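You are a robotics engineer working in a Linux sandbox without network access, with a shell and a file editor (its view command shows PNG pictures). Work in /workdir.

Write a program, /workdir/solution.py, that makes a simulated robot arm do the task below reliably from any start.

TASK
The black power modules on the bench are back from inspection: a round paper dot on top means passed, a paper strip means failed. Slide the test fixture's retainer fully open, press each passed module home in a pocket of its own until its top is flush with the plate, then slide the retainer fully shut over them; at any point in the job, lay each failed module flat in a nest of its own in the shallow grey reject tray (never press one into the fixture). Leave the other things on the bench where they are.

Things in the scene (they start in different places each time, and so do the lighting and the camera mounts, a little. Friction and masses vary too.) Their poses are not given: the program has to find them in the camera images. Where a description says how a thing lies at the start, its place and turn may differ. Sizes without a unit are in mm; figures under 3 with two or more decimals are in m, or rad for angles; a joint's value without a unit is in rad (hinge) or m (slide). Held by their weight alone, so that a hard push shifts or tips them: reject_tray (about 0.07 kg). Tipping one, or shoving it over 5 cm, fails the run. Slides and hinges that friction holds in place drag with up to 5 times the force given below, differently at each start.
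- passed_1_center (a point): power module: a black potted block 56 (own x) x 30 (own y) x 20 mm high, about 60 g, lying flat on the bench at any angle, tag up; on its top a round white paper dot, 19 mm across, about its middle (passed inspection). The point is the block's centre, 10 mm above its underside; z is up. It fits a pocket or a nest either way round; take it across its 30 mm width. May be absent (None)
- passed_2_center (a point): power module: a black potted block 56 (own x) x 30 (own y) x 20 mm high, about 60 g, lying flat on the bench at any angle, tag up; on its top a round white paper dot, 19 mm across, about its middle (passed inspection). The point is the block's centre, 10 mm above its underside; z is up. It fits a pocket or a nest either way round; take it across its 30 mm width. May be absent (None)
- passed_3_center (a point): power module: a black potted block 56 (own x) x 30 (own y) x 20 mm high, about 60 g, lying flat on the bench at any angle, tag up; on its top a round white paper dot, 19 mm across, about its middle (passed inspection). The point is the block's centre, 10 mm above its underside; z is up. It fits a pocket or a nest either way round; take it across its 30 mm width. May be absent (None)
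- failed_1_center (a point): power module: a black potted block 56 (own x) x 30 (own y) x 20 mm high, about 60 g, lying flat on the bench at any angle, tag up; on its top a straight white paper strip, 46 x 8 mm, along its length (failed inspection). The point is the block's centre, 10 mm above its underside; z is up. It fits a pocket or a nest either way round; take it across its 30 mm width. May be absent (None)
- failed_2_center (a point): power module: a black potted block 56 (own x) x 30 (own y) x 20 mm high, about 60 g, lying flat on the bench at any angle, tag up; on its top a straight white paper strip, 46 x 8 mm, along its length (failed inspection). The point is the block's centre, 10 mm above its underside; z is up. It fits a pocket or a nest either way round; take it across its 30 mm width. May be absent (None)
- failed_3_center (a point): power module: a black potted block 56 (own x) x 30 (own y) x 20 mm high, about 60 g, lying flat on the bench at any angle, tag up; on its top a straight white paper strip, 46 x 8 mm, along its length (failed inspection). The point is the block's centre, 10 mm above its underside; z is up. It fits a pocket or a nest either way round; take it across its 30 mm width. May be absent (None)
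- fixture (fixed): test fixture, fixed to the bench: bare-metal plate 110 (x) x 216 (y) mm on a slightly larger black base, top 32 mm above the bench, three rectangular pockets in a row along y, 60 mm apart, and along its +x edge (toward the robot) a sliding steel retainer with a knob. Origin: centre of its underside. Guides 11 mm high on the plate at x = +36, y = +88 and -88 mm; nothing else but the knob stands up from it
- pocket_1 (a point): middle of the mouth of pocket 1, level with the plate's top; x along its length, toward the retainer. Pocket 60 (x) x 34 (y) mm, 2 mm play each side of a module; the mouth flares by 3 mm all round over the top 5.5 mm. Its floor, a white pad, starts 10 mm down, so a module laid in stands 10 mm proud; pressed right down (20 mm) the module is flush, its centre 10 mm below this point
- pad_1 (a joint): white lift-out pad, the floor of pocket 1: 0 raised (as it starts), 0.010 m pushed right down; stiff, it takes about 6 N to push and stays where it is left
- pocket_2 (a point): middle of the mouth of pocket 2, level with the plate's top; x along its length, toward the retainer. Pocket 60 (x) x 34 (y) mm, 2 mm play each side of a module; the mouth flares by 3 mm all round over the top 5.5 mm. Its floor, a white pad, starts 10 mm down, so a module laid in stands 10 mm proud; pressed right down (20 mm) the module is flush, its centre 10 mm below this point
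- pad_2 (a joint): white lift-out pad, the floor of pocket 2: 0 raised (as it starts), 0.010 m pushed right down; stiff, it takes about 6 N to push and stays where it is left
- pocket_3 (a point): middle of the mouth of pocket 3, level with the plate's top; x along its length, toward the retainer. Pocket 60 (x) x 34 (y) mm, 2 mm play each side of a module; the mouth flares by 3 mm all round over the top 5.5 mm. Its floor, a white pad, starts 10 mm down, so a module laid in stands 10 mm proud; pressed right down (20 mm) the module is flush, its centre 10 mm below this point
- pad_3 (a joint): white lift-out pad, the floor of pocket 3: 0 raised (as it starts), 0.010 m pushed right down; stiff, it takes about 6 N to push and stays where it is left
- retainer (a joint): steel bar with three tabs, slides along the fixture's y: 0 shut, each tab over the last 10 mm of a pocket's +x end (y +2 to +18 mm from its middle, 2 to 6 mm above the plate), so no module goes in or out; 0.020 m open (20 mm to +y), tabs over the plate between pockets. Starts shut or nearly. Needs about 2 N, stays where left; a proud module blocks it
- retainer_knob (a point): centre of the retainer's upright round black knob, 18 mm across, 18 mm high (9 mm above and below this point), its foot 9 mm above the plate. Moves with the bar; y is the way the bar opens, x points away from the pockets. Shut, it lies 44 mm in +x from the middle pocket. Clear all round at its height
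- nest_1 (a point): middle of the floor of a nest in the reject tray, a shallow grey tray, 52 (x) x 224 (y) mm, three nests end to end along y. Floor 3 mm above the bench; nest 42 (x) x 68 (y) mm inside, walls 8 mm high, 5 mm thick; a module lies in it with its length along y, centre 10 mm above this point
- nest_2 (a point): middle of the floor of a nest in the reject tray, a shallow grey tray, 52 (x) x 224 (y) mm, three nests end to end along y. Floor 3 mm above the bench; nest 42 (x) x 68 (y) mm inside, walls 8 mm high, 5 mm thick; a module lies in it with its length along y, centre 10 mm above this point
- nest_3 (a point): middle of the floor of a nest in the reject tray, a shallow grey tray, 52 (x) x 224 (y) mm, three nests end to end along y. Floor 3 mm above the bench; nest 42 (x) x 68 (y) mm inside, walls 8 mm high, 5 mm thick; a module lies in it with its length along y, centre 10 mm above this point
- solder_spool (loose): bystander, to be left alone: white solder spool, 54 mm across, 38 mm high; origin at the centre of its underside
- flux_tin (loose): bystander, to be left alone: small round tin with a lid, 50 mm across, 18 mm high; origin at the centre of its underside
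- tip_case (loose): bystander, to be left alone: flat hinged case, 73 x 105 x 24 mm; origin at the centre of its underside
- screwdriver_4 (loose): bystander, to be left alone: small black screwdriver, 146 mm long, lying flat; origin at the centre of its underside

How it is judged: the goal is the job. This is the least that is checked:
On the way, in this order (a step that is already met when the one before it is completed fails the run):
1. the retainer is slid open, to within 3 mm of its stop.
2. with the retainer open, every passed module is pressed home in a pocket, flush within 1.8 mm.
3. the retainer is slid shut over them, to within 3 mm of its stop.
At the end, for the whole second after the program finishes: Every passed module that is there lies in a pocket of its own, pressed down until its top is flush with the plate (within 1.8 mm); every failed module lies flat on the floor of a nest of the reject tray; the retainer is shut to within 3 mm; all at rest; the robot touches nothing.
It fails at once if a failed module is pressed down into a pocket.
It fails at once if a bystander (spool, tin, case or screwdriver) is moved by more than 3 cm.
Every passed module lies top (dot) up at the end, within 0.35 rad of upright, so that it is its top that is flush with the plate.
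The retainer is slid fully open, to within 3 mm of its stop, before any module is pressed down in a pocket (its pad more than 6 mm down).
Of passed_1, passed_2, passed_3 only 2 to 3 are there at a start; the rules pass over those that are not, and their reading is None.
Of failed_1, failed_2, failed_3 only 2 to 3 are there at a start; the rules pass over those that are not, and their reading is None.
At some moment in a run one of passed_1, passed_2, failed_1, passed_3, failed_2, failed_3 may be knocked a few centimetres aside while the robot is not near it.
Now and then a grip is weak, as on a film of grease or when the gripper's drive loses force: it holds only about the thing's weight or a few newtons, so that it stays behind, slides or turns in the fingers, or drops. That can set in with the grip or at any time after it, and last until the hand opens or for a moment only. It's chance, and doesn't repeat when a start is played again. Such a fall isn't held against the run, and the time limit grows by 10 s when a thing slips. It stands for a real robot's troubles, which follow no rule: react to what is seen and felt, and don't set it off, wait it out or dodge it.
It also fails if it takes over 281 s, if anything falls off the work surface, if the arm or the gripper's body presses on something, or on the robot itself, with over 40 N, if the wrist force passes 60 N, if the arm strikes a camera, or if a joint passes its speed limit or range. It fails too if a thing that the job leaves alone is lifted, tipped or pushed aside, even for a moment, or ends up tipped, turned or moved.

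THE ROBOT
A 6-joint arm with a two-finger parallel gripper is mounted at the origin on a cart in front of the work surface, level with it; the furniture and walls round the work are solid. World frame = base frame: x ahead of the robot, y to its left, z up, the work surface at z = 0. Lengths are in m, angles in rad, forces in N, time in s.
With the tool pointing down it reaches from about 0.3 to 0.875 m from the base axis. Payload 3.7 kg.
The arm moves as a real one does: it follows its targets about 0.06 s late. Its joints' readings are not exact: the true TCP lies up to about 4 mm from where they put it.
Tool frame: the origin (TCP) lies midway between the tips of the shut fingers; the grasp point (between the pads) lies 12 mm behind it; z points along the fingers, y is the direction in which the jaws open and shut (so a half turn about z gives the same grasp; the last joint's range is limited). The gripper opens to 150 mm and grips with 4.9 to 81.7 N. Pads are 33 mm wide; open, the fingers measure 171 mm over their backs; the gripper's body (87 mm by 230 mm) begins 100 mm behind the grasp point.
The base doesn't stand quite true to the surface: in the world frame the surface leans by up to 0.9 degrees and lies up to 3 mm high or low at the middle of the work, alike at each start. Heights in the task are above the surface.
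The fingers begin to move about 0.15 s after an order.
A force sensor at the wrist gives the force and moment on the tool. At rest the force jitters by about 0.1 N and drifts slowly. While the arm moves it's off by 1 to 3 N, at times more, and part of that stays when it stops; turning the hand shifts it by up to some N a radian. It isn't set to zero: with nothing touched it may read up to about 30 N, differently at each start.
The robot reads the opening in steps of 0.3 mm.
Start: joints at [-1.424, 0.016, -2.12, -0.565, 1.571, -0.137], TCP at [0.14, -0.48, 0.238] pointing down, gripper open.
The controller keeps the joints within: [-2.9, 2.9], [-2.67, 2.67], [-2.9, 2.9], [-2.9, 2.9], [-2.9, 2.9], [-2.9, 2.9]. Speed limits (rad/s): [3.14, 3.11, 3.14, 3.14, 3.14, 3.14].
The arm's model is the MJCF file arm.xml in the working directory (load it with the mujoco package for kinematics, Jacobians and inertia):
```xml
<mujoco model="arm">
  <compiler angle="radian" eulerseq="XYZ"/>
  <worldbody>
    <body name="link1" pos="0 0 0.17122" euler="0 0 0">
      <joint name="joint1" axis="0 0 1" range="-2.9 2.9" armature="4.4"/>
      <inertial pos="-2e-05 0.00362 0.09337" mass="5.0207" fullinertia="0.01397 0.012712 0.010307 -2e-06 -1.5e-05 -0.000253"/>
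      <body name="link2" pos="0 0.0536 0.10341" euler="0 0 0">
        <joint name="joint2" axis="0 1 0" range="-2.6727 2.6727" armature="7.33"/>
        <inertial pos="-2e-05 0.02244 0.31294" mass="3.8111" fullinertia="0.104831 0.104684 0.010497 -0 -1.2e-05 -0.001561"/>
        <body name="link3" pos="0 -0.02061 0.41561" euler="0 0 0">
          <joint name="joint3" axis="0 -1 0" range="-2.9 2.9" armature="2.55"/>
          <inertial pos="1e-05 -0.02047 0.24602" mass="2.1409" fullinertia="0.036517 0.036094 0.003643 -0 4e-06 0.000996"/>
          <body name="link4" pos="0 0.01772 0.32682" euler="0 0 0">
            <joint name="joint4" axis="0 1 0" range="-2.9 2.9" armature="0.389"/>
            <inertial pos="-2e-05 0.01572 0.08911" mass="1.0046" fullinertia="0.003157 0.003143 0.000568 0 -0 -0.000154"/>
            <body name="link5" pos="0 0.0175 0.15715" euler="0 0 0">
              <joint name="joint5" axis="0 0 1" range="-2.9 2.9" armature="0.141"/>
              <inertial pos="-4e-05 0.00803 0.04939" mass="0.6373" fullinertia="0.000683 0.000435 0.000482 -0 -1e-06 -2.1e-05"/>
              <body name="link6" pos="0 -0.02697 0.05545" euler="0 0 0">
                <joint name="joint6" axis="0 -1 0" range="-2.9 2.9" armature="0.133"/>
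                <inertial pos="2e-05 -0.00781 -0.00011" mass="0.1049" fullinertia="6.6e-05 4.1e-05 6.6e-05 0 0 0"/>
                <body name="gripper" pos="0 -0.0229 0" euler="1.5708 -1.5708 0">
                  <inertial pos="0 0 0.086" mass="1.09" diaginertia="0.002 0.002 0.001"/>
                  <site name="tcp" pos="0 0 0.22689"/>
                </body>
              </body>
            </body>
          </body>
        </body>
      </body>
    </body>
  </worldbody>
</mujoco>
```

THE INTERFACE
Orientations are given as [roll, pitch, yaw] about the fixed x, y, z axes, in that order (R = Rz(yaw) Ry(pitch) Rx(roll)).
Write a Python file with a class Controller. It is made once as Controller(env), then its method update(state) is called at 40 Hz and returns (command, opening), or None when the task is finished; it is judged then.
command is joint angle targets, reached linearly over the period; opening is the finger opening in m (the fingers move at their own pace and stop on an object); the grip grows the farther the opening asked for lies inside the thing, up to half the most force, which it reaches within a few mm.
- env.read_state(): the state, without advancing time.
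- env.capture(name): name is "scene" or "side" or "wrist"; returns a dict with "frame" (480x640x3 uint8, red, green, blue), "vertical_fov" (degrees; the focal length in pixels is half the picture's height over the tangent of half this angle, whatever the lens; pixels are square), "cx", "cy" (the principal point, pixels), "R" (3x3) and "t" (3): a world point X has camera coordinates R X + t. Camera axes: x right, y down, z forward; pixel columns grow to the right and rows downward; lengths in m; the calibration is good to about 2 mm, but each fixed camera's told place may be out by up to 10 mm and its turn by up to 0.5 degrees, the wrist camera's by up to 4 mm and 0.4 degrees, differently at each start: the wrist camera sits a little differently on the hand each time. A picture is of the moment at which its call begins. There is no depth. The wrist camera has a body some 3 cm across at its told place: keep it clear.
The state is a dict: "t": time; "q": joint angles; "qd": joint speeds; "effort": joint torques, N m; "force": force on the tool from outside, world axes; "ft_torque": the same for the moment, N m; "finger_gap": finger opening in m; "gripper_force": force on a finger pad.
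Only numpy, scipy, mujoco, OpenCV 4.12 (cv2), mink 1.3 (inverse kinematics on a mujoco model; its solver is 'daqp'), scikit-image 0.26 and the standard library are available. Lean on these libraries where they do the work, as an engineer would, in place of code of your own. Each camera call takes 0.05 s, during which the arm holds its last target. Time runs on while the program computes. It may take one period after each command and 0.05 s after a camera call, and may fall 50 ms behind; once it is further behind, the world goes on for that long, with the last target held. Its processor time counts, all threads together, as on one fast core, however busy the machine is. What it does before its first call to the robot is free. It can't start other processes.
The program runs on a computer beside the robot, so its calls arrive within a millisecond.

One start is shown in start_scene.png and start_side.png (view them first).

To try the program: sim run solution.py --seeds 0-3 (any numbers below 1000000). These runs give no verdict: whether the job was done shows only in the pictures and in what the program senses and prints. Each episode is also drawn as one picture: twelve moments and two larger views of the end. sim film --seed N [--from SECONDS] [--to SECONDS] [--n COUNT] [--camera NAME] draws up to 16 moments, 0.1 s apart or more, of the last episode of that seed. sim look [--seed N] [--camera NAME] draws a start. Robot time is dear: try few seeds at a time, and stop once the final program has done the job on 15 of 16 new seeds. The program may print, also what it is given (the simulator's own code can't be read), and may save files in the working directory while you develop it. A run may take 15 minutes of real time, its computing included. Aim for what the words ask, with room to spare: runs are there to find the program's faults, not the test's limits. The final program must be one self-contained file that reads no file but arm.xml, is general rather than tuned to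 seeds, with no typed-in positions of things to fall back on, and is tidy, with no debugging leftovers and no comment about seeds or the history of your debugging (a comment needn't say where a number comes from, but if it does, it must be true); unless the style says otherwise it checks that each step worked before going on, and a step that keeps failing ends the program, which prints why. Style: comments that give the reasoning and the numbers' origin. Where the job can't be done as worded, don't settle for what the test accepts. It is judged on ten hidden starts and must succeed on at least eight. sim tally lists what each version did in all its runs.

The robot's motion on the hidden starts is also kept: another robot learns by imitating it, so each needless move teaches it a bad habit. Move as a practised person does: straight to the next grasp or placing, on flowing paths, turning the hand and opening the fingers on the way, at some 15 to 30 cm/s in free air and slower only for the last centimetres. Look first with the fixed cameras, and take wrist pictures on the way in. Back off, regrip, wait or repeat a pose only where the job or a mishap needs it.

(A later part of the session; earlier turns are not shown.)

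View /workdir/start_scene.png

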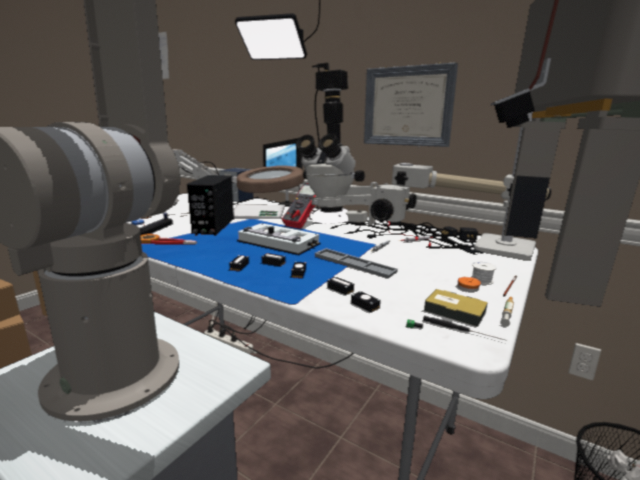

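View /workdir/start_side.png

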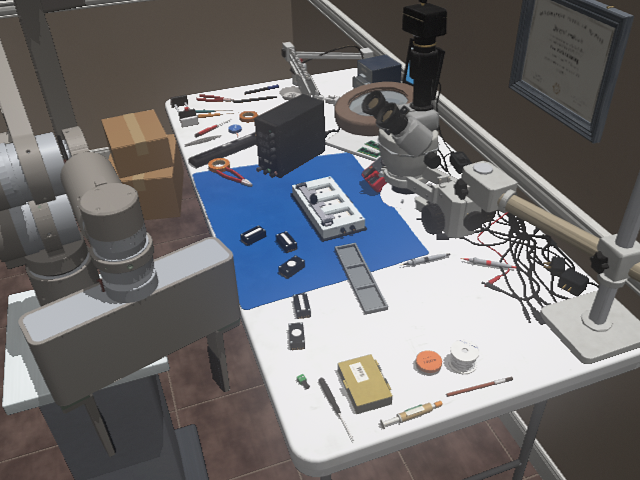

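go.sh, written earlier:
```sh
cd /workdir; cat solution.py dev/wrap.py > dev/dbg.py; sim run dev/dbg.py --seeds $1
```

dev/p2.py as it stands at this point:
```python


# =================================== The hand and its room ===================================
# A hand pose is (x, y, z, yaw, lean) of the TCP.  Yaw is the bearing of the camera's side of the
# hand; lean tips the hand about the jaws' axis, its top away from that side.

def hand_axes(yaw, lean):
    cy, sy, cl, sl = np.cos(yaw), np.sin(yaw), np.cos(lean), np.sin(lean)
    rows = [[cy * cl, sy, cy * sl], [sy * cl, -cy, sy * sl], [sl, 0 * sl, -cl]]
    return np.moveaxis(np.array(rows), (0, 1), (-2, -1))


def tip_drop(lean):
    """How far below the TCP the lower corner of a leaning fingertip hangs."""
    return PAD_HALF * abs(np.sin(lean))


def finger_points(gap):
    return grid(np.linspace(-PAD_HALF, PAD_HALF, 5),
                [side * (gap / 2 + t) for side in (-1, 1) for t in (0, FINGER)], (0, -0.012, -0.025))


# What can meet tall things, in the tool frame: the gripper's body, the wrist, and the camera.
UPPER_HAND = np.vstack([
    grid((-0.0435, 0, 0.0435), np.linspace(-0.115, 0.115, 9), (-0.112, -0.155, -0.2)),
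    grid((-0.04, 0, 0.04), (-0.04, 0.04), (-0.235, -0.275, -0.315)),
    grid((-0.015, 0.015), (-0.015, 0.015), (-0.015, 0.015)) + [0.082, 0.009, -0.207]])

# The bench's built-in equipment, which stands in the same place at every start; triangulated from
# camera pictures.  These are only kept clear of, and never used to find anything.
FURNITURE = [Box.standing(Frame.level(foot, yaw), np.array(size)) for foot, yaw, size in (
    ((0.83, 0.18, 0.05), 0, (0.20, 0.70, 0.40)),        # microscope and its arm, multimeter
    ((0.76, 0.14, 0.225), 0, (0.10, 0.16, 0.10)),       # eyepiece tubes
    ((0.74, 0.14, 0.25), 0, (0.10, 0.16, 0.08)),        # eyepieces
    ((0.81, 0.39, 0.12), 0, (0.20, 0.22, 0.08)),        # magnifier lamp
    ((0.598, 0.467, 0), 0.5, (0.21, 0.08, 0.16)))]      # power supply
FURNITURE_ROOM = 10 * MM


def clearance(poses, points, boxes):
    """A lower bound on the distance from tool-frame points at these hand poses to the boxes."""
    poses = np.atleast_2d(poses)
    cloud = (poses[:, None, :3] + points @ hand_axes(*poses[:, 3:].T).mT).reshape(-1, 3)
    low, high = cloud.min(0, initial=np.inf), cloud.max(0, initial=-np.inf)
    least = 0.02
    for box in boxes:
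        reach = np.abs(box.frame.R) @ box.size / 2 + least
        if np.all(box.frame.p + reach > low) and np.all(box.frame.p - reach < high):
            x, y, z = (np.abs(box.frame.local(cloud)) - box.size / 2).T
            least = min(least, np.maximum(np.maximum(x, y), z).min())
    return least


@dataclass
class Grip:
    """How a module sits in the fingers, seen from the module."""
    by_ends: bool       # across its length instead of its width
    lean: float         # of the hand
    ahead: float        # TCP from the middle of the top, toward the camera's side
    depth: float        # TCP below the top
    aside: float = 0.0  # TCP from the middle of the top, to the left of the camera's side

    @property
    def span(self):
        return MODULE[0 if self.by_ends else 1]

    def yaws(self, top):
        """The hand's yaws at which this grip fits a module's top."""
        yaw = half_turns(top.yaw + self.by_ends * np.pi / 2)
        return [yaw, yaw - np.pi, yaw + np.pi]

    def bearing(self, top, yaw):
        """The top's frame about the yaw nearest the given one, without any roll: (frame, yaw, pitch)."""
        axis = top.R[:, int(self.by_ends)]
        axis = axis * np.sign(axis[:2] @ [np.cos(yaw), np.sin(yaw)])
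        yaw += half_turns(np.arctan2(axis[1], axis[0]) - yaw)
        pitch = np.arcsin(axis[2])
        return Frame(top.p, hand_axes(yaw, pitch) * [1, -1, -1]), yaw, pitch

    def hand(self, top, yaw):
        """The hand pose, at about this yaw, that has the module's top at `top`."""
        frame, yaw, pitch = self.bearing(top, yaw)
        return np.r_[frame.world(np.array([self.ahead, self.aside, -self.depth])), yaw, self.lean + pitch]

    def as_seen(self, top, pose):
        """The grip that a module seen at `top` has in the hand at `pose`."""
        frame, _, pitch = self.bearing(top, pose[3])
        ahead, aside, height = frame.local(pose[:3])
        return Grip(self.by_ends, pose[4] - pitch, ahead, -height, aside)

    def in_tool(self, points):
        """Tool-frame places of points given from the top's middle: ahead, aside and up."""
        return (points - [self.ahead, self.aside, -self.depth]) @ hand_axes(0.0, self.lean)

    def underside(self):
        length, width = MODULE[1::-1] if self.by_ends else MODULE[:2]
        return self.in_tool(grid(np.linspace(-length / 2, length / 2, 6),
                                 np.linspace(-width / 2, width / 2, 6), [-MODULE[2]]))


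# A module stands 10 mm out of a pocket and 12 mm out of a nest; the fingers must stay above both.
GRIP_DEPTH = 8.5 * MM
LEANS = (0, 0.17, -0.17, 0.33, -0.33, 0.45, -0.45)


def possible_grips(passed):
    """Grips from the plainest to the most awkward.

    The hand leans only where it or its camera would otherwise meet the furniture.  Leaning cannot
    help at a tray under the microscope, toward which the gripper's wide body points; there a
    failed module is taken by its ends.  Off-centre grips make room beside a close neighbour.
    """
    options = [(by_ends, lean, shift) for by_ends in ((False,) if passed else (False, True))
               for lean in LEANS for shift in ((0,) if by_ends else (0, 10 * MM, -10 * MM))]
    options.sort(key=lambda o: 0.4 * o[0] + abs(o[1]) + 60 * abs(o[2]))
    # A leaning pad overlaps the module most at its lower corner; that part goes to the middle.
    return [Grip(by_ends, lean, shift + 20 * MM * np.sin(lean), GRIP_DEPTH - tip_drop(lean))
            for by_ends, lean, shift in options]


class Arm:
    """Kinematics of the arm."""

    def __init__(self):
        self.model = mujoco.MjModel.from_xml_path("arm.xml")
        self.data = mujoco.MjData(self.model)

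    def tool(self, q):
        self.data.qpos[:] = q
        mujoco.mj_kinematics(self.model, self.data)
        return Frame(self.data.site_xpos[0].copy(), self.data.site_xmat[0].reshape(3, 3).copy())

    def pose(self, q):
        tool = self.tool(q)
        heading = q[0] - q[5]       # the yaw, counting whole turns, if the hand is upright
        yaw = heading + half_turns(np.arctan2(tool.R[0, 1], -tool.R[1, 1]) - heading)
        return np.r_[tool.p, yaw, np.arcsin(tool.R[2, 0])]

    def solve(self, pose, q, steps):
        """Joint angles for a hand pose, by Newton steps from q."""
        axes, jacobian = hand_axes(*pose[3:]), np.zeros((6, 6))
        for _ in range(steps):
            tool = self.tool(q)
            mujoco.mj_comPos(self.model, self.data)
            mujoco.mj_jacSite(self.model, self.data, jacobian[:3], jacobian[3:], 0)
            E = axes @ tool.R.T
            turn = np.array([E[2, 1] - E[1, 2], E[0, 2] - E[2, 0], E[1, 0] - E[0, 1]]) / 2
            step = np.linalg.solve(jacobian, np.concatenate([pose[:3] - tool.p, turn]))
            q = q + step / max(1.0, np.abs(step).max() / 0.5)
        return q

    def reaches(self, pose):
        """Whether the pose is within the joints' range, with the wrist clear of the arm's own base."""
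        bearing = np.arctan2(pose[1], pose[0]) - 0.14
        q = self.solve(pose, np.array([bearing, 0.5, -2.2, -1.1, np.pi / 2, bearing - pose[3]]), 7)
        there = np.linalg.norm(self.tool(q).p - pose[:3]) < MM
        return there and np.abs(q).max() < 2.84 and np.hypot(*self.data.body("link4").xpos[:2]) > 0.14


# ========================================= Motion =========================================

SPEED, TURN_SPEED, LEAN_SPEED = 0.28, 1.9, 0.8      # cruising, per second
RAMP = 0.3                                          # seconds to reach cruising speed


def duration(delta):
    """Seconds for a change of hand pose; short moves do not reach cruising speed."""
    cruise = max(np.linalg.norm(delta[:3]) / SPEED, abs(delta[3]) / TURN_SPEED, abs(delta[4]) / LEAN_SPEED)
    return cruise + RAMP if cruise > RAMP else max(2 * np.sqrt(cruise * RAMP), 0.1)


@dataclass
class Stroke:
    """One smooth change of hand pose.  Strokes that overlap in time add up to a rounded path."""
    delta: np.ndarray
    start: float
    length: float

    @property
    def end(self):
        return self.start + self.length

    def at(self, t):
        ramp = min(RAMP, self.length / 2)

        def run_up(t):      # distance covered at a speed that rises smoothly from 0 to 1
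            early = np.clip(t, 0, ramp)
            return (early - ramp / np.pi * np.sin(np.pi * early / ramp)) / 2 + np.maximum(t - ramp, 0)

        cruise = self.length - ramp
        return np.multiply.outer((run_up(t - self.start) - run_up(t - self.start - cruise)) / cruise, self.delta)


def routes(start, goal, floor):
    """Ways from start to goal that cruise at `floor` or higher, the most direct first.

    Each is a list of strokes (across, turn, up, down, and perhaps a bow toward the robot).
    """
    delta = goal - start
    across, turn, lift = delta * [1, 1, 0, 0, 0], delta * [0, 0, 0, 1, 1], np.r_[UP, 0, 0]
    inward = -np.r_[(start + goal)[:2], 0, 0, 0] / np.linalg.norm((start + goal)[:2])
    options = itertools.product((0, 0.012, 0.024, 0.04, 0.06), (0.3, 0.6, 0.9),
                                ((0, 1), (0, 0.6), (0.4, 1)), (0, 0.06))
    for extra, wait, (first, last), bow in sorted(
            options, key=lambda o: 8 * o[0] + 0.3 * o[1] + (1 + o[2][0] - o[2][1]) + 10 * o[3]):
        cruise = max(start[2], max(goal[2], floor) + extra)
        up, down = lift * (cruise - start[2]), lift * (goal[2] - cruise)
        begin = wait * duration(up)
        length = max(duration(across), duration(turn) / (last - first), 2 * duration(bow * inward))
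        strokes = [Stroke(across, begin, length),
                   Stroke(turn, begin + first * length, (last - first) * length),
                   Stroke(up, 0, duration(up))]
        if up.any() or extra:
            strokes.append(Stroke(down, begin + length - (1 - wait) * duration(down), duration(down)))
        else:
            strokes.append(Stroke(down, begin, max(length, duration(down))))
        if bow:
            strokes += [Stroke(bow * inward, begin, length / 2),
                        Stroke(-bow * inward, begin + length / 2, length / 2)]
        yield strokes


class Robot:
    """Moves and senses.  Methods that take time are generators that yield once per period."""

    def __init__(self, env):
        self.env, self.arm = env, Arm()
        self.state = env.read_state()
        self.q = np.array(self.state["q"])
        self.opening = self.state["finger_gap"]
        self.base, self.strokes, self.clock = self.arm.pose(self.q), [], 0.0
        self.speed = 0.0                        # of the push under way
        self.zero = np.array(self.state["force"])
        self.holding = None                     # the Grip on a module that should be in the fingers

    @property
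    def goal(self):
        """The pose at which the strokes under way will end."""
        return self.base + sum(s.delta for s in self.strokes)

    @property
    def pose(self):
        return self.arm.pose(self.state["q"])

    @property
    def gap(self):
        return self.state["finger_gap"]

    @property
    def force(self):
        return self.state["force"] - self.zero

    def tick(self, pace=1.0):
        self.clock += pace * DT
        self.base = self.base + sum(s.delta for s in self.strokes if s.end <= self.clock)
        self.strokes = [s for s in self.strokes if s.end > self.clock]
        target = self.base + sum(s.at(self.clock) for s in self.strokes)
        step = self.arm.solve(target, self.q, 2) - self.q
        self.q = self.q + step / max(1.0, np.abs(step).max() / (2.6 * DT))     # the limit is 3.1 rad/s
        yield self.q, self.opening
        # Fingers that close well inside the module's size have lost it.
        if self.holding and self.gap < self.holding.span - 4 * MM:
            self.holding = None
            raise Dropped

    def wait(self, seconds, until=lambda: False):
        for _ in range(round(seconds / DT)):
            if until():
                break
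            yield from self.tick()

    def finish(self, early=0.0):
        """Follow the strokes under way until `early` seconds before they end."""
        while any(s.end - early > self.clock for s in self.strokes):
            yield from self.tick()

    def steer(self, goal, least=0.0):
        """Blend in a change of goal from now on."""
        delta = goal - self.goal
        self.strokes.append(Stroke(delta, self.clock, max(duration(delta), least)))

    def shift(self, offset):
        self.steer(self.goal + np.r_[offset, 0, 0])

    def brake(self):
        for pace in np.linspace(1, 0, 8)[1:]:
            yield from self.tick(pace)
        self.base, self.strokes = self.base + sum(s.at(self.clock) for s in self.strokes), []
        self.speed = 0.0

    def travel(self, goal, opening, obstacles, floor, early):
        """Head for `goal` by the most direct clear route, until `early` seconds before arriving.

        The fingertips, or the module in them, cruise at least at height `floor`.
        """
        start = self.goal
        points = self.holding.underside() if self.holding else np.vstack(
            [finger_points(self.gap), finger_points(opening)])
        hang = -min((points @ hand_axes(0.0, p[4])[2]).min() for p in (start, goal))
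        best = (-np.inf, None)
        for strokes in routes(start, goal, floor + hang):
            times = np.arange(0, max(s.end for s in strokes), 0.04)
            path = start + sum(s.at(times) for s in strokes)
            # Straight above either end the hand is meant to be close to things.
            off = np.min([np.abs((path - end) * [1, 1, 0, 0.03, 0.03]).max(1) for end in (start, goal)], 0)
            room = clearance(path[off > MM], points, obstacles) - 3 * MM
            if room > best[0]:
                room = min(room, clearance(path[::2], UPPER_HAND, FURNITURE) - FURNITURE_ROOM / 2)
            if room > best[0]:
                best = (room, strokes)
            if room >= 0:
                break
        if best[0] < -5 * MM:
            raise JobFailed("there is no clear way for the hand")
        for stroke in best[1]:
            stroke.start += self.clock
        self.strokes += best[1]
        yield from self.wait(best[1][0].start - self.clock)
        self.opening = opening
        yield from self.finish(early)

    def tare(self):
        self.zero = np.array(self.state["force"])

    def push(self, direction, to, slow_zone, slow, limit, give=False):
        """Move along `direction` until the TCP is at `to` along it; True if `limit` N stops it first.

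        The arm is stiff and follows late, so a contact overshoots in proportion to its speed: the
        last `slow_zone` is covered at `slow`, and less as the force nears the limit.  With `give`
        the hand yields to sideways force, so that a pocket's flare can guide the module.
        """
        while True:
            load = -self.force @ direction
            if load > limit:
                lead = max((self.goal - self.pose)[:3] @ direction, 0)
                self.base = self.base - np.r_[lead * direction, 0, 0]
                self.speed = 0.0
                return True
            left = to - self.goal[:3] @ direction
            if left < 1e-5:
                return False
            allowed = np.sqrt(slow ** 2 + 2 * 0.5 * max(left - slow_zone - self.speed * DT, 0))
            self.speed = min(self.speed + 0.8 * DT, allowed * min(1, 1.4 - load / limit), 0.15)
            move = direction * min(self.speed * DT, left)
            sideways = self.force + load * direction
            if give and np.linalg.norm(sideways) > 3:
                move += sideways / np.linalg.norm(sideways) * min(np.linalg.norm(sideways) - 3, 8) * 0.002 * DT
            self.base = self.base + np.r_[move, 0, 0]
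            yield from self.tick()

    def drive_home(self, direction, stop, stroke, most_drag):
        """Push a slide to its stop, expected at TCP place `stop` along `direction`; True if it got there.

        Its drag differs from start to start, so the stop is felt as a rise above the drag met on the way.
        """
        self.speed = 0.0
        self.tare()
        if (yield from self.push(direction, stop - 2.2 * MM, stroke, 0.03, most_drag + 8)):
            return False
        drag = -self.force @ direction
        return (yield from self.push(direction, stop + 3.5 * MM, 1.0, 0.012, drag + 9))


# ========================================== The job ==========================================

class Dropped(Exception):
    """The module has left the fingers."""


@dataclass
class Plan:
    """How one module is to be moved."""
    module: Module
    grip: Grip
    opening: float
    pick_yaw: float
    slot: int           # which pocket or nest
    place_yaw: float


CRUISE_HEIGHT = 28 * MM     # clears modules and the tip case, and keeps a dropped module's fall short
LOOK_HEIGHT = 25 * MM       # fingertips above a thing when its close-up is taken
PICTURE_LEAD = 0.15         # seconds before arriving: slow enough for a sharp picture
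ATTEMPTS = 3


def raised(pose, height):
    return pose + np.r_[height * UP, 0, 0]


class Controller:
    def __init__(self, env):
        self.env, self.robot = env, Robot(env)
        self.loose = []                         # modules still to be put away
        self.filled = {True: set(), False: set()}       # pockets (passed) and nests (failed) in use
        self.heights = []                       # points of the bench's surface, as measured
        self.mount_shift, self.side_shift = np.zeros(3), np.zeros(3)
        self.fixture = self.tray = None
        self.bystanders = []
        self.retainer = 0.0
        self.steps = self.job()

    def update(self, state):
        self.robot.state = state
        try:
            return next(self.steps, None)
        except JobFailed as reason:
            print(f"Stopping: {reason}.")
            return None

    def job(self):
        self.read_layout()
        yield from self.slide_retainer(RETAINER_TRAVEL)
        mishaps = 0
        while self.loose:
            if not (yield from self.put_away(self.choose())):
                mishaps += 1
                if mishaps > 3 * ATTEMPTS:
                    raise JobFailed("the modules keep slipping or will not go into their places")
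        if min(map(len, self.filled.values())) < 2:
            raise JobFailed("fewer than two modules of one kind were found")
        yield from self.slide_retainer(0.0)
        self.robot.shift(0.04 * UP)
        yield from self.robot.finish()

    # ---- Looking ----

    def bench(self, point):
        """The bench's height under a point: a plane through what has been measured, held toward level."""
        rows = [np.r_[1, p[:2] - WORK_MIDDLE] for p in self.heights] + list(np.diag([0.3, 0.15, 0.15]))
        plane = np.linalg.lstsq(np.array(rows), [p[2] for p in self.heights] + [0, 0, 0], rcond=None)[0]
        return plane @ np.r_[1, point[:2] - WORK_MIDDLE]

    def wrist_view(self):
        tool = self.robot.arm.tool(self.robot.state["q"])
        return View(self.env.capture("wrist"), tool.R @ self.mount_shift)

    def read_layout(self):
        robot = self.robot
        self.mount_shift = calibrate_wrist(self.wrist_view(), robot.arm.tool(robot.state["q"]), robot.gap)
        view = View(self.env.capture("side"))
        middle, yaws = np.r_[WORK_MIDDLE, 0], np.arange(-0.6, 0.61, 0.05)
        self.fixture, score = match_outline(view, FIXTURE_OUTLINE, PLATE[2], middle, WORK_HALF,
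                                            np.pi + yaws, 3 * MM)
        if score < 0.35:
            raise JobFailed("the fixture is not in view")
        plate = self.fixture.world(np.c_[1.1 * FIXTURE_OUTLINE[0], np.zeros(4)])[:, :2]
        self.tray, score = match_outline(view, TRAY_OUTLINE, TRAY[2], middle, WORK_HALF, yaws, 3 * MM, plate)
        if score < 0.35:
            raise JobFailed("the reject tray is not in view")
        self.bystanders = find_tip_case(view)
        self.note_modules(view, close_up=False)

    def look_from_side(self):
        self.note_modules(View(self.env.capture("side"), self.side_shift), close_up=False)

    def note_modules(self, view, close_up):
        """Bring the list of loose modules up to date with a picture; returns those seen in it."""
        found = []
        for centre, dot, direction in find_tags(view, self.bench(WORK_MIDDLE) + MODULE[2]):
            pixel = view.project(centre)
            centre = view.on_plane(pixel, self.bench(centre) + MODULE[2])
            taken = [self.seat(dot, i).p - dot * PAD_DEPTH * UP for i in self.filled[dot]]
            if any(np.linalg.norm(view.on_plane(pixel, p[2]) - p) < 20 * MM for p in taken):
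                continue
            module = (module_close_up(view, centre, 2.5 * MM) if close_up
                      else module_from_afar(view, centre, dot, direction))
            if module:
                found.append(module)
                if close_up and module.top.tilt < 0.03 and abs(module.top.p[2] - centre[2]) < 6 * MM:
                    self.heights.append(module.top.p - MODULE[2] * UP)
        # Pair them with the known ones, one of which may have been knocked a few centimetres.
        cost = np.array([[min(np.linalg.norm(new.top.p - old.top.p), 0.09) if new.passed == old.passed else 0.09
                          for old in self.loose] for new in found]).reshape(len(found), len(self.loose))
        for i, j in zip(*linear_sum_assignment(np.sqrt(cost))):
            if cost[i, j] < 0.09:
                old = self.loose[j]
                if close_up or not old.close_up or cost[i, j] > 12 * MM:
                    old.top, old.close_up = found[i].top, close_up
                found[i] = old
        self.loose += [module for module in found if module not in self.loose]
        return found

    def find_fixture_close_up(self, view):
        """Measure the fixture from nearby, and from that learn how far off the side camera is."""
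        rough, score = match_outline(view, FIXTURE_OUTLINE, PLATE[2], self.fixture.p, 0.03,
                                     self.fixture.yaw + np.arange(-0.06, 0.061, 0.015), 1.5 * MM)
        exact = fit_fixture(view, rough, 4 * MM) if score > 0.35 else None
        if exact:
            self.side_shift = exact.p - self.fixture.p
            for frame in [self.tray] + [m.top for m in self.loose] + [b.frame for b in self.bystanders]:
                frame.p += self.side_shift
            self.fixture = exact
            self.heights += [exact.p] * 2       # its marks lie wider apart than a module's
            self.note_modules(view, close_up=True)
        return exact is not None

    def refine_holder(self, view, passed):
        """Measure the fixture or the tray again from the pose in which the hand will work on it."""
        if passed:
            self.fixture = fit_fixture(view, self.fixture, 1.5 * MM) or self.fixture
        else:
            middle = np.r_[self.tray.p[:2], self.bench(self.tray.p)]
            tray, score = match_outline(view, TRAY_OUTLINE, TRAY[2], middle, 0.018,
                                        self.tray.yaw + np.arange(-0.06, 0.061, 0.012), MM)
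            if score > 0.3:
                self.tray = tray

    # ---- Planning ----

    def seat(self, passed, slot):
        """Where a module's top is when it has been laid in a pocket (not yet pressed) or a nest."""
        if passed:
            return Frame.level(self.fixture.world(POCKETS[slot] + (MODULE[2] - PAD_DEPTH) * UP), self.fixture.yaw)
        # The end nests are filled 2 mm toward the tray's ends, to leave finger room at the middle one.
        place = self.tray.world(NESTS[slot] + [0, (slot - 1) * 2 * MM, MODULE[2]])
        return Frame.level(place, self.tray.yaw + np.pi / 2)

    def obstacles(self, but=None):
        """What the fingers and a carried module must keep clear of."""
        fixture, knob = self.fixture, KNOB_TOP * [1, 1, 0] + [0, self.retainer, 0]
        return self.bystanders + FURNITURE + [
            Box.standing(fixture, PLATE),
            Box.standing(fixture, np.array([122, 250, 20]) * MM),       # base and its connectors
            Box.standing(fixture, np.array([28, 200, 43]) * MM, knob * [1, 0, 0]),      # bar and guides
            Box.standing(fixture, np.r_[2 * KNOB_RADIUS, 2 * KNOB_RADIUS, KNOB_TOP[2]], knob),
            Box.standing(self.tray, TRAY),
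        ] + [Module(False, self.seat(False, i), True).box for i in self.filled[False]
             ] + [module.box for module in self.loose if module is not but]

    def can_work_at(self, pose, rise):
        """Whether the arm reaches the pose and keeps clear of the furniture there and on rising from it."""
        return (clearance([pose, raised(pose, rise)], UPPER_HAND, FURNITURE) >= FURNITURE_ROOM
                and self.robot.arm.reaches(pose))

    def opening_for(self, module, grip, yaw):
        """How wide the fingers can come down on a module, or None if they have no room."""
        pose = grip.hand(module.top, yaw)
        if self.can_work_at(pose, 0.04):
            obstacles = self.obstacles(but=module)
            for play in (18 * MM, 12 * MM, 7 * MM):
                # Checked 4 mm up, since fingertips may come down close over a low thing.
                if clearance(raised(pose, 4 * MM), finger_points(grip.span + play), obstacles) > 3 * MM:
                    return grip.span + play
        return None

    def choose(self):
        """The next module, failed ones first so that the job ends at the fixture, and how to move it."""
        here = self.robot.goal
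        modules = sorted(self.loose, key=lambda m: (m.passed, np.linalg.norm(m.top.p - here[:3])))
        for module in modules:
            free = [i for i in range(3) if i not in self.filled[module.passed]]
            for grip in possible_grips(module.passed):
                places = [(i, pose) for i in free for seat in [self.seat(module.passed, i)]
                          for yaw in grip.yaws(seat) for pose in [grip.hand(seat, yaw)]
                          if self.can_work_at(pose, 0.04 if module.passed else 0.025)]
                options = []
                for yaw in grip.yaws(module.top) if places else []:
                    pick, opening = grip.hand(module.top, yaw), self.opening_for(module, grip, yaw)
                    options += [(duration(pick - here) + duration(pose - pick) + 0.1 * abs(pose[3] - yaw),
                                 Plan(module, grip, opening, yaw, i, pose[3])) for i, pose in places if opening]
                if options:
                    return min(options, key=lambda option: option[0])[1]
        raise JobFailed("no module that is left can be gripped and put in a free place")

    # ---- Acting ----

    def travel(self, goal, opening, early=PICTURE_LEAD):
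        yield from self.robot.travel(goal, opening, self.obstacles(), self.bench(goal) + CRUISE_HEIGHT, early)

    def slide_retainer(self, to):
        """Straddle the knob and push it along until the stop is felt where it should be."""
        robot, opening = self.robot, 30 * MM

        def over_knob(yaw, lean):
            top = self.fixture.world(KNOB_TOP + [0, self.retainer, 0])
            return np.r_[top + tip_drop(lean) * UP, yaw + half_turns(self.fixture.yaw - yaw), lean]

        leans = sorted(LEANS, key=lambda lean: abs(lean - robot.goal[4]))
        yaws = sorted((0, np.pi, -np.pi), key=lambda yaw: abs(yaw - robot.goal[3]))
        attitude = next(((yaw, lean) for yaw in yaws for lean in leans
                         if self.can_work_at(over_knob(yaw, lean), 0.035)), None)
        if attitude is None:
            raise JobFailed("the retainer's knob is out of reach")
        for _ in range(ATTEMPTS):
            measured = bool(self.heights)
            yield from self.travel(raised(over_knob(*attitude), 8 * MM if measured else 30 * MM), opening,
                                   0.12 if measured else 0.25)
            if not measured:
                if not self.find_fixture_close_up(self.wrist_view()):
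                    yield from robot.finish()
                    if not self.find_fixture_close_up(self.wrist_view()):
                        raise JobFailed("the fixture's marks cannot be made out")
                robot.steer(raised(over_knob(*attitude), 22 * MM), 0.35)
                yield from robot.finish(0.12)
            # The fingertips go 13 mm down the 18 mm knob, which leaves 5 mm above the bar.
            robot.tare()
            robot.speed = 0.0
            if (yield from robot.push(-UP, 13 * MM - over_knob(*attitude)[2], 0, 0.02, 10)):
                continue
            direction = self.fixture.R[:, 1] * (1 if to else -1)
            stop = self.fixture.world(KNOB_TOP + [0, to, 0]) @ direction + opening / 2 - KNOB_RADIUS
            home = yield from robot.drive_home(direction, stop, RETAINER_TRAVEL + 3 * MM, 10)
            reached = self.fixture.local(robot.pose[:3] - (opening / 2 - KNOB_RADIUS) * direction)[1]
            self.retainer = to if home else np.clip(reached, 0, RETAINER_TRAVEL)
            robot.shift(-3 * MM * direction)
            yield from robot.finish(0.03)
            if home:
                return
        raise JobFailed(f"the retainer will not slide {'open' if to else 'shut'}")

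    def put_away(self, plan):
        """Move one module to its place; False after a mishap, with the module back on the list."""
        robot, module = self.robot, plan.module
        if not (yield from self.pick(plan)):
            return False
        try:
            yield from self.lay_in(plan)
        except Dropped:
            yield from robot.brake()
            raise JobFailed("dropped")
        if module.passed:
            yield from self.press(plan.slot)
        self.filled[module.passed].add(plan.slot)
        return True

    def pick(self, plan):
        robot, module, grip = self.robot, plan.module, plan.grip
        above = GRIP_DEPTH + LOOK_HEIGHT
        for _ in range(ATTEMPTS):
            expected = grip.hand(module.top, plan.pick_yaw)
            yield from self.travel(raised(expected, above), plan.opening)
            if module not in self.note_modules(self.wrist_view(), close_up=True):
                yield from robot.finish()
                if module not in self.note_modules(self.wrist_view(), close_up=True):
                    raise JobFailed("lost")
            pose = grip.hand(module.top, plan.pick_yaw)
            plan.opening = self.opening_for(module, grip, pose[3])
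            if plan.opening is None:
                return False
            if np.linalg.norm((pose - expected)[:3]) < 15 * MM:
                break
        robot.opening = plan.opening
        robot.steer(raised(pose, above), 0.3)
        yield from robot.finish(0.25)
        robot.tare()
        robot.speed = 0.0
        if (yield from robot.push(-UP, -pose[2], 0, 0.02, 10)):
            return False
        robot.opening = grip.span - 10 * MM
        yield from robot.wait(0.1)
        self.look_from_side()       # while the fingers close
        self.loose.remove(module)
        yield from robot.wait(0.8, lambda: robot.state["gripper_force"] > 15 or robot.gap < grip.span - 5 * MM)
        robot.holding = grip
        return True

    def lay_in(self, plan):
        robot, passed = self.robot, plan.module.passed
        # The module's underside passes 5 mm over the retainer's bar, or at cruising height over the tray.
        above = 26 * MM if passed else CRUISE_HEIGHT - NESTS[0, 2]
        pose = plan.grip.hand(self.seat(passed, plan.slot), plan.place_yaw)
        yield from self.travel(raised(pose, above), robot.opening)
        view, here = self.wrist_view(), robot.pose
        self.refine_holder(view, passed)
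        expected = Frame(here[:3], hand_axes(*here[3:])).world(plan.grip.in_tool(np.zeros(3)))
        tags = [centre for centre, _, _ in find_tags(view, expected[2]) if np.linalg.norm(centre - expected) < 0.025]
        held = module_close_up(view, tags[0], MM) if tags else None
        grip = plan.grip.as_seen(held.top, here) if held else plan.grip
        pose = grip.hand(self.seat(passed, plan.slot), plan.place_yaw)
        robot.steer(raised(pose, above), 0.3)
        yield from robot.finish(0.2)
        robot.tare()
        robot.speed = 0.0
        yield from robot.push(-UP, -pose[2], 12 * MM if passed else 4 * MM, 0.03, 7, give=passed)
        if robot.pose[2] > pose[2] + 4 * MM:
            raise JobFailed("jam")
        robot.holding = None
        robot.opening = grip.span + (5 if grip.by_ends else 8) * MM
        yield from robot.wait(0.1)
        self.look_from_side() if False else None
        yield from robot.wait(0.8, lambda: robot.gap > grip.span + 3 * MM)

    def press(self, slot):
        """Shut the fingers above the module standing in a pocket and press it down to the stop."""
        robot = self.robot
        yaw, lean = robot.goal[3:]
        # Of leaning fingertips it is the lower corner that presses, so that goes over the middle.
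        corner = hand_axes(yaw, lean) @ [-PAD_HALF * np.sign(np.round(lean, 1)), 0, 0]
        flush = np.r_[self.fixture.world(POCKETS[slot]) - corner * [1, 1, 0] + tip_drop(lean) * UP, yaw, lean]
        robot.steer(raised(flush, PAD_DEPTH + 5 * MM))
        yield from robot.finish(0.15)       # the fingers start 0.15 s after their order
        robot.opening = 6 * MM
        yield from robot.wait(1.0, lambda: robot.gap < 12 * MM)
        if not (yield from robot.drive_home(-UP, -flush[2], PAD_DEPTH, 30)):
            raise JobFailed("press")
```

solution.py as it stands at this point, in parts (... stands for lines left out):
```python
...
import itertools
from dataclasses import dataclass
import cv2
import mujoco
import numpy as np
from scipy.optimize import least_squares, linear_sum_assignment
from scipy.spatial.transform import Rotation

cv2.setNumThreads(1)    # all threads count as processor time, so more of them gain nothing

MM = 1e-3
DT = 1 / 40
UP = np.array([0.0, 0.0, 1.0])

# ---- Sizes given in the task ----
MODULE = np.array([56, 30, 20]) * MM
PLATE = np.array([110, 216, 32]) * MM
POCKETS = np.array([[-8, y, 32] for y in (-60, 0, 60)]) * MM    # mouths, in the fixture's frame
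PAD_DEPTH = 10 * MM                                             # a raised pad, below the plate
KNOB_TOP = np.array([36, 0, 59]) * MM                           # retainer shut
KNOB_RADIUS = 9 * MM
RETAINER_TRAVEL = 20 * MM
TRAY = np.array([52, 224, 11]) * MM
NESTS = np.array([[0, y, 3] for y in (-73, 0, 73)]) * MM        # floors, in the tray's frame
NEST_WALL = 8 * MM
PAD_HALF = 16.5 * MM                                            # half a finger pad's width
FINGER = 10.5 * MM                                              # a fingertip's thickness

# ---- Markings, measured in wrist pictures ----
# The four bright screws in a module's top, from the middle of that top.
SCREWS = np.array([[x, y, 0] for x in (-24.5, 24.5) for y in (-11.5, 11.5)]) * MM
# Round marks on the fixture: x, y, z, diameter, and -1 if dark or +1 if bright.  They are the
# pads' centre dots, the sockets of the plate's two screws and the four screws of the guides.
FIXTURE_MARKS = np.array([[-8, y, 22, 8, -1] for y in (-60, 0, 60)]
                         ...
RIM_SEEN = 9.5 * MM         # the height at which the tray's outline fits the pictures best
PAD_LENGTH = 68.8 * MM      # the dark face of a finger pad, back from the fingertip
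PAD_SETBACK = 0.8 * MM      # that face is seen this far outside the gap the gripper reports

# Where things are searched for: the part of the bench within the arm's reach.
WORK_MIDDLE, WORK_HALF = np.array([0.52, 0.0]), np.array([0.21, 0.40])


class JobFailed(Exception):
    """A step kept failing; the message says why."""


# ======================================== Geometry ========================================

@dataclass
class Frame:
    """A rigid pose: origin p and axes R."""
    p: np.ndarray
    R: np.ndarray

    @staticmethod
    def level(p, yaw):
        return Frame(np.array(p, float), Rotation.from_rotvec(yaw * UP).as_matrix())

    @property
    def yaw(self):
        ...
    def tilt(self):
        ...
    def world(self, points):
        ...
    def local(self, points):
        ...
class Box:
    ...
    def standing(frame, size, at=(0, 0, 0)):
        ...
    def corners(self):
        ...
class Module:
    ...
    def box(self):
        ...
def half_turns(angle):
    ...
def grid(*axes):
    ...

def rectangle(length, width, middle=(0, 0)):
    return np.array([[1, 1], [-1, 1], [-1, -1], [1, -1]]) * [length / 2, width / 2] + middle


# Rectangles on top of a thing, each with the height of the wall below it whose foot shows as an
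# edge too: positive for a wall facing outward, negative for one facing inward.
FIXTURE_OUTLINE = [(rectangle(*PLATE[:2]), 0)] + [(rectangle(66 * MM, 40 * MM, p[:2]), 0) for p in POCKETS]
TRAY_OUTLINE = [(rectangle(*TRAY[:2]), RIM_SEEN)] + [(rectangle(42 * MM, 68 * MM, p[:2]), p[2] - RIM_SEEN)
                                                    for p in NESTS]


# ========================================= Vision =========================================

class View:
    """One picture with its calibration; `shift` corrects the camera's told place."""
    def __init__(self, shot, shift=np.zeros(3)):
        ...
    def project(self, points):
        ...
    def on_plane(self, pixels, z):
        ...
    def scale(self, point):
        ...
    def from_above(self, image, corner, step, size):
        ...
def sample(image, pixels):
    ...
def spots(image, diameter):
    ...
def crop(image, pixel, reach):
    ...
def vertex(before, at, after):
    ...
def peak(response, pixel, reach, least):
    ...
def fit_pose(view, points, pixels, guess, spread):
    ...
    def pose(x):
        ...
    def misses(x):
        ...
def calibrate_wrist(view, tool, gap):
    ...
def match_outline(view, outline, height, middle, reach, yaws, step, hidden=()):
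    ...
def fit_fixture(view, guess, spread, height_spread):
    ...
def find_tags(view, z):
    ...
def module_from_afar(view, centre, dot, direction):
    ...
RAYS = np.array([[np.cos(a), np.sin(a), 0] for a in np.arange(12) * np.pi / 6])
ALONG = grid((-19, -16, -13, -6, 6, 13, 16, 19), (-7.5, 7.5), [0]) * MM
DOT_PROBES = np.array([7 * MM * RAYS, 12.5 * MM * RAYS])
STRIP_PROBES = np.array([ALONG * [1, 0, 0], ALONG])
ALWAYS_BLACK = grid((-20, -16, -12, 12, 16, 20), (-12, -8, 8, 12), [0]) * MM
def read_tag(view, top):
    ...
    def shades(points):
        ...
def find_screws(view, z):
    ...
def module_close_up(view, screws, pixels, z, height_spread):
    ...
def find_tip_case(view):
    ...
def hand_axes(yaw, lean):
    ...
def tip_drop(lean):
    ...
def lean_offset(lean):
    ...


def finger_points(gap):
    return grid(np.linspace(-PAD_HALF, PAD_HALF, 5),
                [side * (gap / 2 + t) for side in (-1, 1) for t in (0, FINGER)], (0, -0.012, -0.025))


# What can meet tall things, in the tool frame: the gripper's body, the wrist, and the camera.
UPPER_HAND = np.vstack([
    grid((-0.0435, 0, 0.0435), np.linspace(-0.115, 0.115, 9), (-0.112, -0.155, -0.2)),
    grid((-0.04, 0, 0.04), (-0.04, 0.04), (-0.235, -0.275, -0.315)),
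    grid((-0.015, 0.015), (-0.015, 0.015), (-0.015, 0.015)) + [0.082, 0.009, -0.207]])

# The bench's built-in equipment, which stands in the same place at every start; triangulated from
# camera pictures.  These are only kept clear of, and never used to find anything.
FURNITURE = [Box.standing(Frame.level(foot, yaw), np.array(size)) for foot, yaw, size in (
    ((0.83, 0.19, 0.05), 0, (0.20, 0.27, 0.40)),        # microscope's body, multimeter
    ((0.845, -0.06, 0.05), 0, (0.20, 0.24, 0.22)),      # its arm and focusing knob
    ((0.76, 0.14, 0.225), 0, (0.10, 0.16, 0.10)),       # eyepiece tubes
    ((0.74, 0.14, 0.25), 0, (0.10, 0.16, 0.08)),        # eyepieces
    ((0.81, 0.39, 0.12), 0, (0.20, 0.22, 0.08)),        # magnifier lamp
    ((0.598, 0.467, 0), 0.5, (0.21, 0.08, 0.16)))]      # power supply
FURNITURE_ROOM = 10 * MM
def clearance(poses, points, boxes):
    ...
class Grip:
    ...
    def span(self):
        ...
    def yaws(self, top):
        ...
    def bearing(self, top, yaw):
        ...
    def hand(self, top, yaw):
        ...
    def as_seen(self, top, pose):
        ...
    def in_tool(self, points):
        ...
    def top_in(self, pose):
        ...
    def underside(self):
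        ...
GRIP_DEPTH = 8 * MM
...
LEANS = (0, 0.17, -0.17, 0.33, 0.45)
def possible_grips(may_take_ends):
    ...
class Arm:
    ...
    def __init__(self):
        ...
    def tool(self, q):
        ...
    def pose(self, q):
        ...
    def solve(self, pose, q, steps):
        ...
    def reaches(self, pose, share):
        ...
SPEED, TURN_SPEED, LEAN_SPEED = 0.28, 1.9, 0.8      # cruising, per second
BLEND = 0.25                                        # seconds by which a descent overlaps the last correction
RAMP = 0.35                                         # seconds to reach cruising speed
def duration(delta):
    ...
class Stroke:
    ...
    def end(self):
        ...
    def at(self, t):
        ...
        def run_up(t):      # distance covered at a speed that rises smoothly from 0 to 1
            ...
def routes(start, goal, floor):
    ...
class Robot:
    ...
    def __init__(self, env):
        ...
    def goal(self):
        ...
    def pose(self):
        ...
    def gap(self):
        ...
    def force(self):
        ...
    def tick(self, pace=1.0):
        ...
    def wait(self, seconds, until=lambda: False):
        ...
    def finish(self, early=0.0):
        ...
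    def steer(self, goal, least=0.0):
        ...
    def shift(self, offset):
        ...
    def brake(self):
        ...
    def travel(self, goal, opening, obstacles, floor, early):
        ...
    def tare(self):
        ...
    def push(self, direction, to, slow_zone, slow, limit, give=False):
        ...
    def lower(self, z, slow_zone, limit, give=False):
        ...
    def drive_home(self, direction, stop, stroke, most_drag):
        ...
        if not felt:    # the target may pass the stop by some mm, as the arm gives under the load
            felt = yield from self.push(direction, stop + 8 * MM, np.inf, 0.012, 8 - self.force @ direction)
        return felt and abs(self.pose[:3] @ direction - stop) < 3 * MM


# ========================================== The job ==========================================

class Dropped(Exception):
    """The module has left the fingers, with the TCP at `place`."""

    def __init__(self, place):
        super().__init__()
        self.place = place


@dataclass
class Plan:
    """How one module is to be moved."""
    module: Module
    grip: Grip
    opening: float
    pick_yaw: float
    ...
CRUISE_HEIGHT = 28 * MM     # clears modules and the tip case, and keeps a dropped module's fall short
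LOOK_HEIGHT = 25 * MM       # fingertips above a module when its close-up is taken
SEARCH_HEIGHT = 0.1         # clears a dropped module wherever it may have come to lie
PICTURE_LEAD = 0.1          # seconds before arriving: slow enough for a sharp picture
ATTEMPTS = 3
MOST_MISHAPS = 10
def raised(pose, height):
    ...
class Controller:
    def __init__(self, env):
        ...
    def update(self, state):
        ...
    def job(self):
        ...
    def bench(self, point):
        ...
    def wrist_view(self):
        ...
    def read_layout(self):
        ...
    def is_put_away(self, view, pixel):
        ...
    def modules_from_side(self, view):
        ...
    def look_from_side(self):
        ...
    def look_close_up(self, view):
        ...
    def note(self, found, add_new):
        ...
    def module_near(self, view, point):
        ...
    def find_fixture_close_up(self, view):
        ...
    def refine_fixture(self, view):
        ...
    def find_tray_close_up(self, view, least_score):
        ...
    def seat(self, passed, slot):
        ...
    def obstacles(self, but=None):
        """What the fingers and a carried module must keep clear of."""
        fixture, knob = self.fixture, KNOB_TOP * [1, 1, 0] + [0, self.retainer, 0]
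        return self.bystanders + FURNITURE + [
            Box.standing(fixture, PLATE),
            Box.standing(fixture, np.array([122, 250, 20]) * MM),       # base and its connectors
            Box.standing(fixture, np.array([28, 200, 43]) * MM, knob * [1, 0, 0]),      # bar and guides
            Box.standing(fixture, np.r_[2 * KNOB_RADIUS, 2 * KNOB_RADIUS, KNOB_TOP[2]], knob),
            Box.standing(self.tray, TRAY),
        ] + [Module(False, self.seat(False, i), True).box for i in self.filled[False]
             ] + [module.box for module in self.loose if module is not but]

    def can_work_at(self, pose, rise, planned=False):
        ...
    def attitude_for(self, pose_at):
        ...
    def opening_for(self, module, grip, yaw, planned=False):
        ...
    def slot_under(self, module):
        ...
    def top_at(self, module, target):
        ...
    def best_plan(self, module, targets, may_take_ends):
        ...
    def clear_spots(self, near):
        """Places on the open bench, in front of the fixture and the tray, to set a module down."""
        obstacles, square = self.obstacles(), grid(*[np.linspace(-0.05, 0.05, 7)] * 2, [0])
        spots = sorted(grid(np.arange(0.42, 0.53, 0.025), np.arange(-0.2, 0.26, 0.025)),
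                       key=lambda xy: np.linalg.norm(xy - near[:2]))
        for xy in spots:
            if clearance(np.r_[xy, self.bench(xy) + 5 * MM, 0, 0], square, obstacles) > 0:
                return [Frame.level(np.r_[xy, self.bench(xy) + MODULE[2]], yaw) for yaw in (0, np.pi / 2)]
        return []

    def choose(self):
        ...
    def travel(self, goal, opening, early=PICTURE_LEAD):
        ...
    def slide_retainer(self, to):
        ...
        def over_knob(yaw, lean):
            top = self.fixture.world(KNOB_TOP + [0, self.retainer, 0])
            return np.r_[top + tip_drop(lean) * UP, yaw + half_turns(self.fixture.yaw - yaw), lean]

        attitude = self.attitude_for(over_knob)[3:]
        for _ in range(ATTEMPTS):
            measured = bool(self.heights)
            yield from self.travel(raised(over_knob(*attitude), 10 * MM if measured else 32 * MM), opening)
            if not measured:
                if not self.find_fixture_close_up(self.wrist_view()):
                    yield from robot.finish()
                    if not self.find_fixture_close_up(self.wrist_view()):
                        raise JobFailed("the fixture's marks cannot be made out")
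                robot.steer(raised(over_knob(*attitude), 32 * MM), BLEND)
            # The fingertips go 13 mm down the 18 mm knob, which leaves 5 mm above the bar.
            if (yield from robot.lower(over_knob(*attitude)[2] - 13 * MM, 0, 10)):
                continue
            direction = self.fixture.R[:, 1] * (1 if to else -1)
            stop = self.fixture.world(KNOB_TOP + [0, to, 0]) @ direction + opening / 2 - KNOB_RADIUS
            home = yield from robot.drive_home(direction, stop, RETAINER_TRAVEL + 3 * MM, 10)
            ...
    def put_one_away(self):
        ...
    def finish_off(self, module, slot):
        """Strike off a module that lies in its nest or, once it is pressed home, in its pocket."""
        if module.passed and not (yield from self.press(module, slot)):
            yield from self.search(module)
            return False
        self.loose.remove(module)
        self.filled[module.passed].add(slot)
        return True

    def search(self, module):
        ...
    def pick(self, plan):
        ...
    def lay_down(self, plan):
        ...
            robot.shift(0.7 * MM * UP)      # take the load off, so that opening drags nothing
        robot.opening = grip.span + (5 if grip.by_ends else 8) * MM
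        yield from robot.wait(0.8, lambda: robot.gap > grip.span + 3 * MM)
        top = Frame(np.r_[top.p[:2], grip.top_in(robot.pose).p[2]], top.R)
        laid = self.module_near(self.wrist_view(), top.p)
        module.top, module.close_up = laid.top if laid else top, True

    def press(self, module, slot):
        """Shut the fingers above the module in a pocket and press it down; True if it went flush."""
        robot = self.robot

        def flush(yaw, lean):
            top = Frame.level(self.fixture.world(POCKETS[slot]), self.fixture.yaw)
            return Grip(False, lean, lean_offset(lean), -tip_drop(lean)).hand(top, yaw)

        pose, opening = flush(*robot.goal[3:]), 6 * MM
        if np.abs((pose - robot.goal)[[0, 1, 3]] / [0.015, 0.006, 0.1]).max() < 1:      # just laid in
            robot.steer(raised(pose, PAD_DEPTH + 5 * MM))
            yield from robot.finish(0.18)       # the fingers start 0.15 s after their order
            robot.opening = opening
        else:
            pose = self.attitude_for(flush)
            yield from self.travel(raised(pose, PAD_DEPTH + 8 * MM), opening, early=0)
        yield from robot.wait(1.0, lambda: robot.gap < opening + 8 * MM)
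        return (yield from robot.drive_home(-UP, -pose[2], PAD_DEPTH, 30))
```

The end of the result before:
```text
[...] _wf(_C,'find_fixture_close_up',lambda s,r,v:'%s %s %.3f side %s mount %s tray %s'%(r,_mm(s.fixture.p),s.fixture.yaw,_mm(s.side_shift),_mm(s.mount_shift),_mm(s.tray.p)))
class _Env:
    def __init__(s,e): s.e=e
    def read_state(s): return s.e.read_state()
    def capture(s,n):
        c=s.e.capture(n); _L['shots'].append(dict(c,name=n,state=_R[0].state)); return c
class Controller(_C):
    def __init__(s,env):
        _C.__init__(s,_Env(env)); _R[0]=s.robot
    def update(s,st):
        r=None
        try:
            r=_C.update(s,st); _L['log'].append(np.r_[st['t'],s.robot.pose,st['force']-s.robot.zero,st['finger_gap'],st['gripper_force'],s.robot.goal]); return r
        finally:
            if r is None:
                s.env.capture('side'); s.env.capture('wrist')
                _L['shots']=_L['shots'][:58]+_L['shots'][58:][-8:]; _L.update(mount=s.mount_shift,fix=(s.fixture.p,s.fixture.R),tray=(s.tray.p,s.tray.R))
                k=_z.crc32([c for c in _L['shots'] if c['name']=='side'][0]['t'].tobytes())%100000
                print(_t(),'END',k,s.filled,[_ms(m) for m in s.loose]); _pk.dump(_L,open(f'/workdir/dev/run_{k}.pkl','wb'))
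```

```bash
cd /workdir && python - <<'E'
s=open('solution.py').read()
def rep(a,b):
    global s
    assert s.count(a)==1,(a,s.count(a))
    s=s.replace(a,b)
rep('''# ---- Sizes given in the task ----
''','''# ---- Sizes given in the task, or worked out from those ----
''')
rep('''POCKETS = np.array([[-8, y, 32] for y in (-60, 0, 60)]) * MM    # mouths, in the fixture's frame
''','''POCKETS = np.array([[-8, y, 32] for y in (-60, 0, 60)]) * MM    # mouths, 44 mm from the knob's line
''')
rep('''KNOB_TOP = np.array([36, 0, 59]) * MM                           # retainer shut
''','''KNOB_TOP = np.array([36, 0, 59]) * MM                           # retainer shut; in line with the guides
''')
rep('''* MM        # floors, in the tray's frame''','''* MM        # floors: 68 mm nests and 5 mm walls''')
rep('''# a fingertip's thickness''','''# a fingertip's thickness, (171 - 150) / 2''')
rep('''class Dropped(Exception):
    """The module has left the fingers, with the TCP at `place`."""

    def __init__(self, place):
        super().__init__()
        self.place = place


''','')
rep('''    """A step kept failing; the message says why."""
''','''    """A step kept failing; the message says why."""


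class Dropped(Exception):
    """The module has left the fingers, with the TCP at `place`."""

    def __init__(self, place):
        super().__init__()
        self.place = place
''')
rep('self.press(module, slot)','self.press(slot)')
rep('def press(self, module, slot):','def press(self, slot):')
rep('''        spots = sorted(grid(np.arange(0.42, 0.53, 0.025), np.arange(-0.2, 0.26, 0.025)),
                       key=lambda xy: np.linalg.norm(xy - near[:2]))
        for xy in spots:''','''        places = grid(np.arange(0.42, 0.53, 0.025), np.arange(-0.2, 0.26, 0.025))
        for xy in sorted(places, key=lambda xy: np.linalg.norm(xy - near[:2])):''')
rep('''FIXTURE_OUTLINE = [(rectangle(*PLATE[:2]), 0)] + [(rectangle(66 * MM, 40 * MM, p[:2]), 0) for p in POCKETS]
TRAY_OUTLINE = [(rectangle(*TRAY[:2]), RIM_SEEN)] + [(rectangle(42 * MM, 68 * MM, p[:2]), p[2] - RIM_SEEN)
                                                    for p in NESTS]''','''FIXTURE_OUTLINE = [(rectangle(*PLATE[:2]), 0),
                   *[(rectangle(66 * MM, 40 * MM, p[:2]), 0) for p in POCKETS]]     # with their flares
TRAY_OUTLINE = [(rectangle(*TRAY[:2]), RIM_SEEN),
                *[(rectangle(42 * MM, 68 * MM, p[:2]), p[2] - RIM_SEEN) for p in NESTS]]''')
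rep('''# What can meet tall things, in the tool frame: the gripper's body, the wrist, and the camera.
''','''# What can meet tall things, in the tool frame: the gripper's body (87 x 230 mm, as given), the
# wrist (estimated from arm.xml), and the camera's 30 mm body at its told place.
''')
rep('''        """What the fingers and a carried module must keep clear of."""''','''        """What the fingers and a carried module must keep clear of; base and bar are estimates."""''')
rep('''        return (yield from robot.drive_home(-UP, -pose[2], PAD_DEPTH, 30))''','''        return (yield from robot.drive_home(-UP, -pose[2], PAD_DEPTH, PAD_DRAG))''')
rep('RETAINER_TRAVEL + 3 * MM, 10)','RETAINER_TRAVEL + 3 * MM, RETAINER_DRAG)')
rep('''RETAINER_TRAVEL = 20 * MM
''','''RETAINER_TRAVEL = 20 * MM
RETAINER_DRAG, PAD_DRAG = 5 * 2, 5 * 6                          # at most five times the stated force
''')
open('solution.py','w').write(s)
E
awk 'length>110{print FILENAME":"NR": "length}' solution.py; python -m pyflakes solution.py 2>&1 | head; bash dev/go.sh 16 | grep -v choose
```

```text
solution.py:297: 112
solution.py:326: 111
solution.py:481: 113
solution.py:706: 113
solution.py:864: 111
solution.py:1067: 115
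solution.py:1080: 112
solution.py:1090: 114
solution.py:1283: 118
solution.py:1321: 111
seed 16: ran (27.65 s)
  peaks (forces smoothed over 0.04 s; joint_speed as a share of its limit): {'wrist_N': 22.22, 'joint_speed': 0.66}
     2.25 tray [12. -1.  0.] 0.28
     2.25 find_fixture_close_up True [ 582.1 -164.1   -3. ] 3.068 side [-6.9  0.9 -3. ] mount [0.8 0.  3. ] tray [597.1 123.9  -3. ]
     4.10 drive_home True err -0.1 F 10.3
     7.40 tray [5. 4. 0.] 0.29
     8.20 push True short 3.3 F [-5.1  0.3 10.6]
    12.68 push True short 3.8 F [-5.9  0.4 15.7]
    18.32 drive_home True err -0.8 F 18.9
    23.52 drive_home True err -0.5 F 19.6
    25.73 drive_home True err 0.0 F 11.0
    26.25 END 83428 {True: {0, 1}, False: {1, 2}} []
1 run
```

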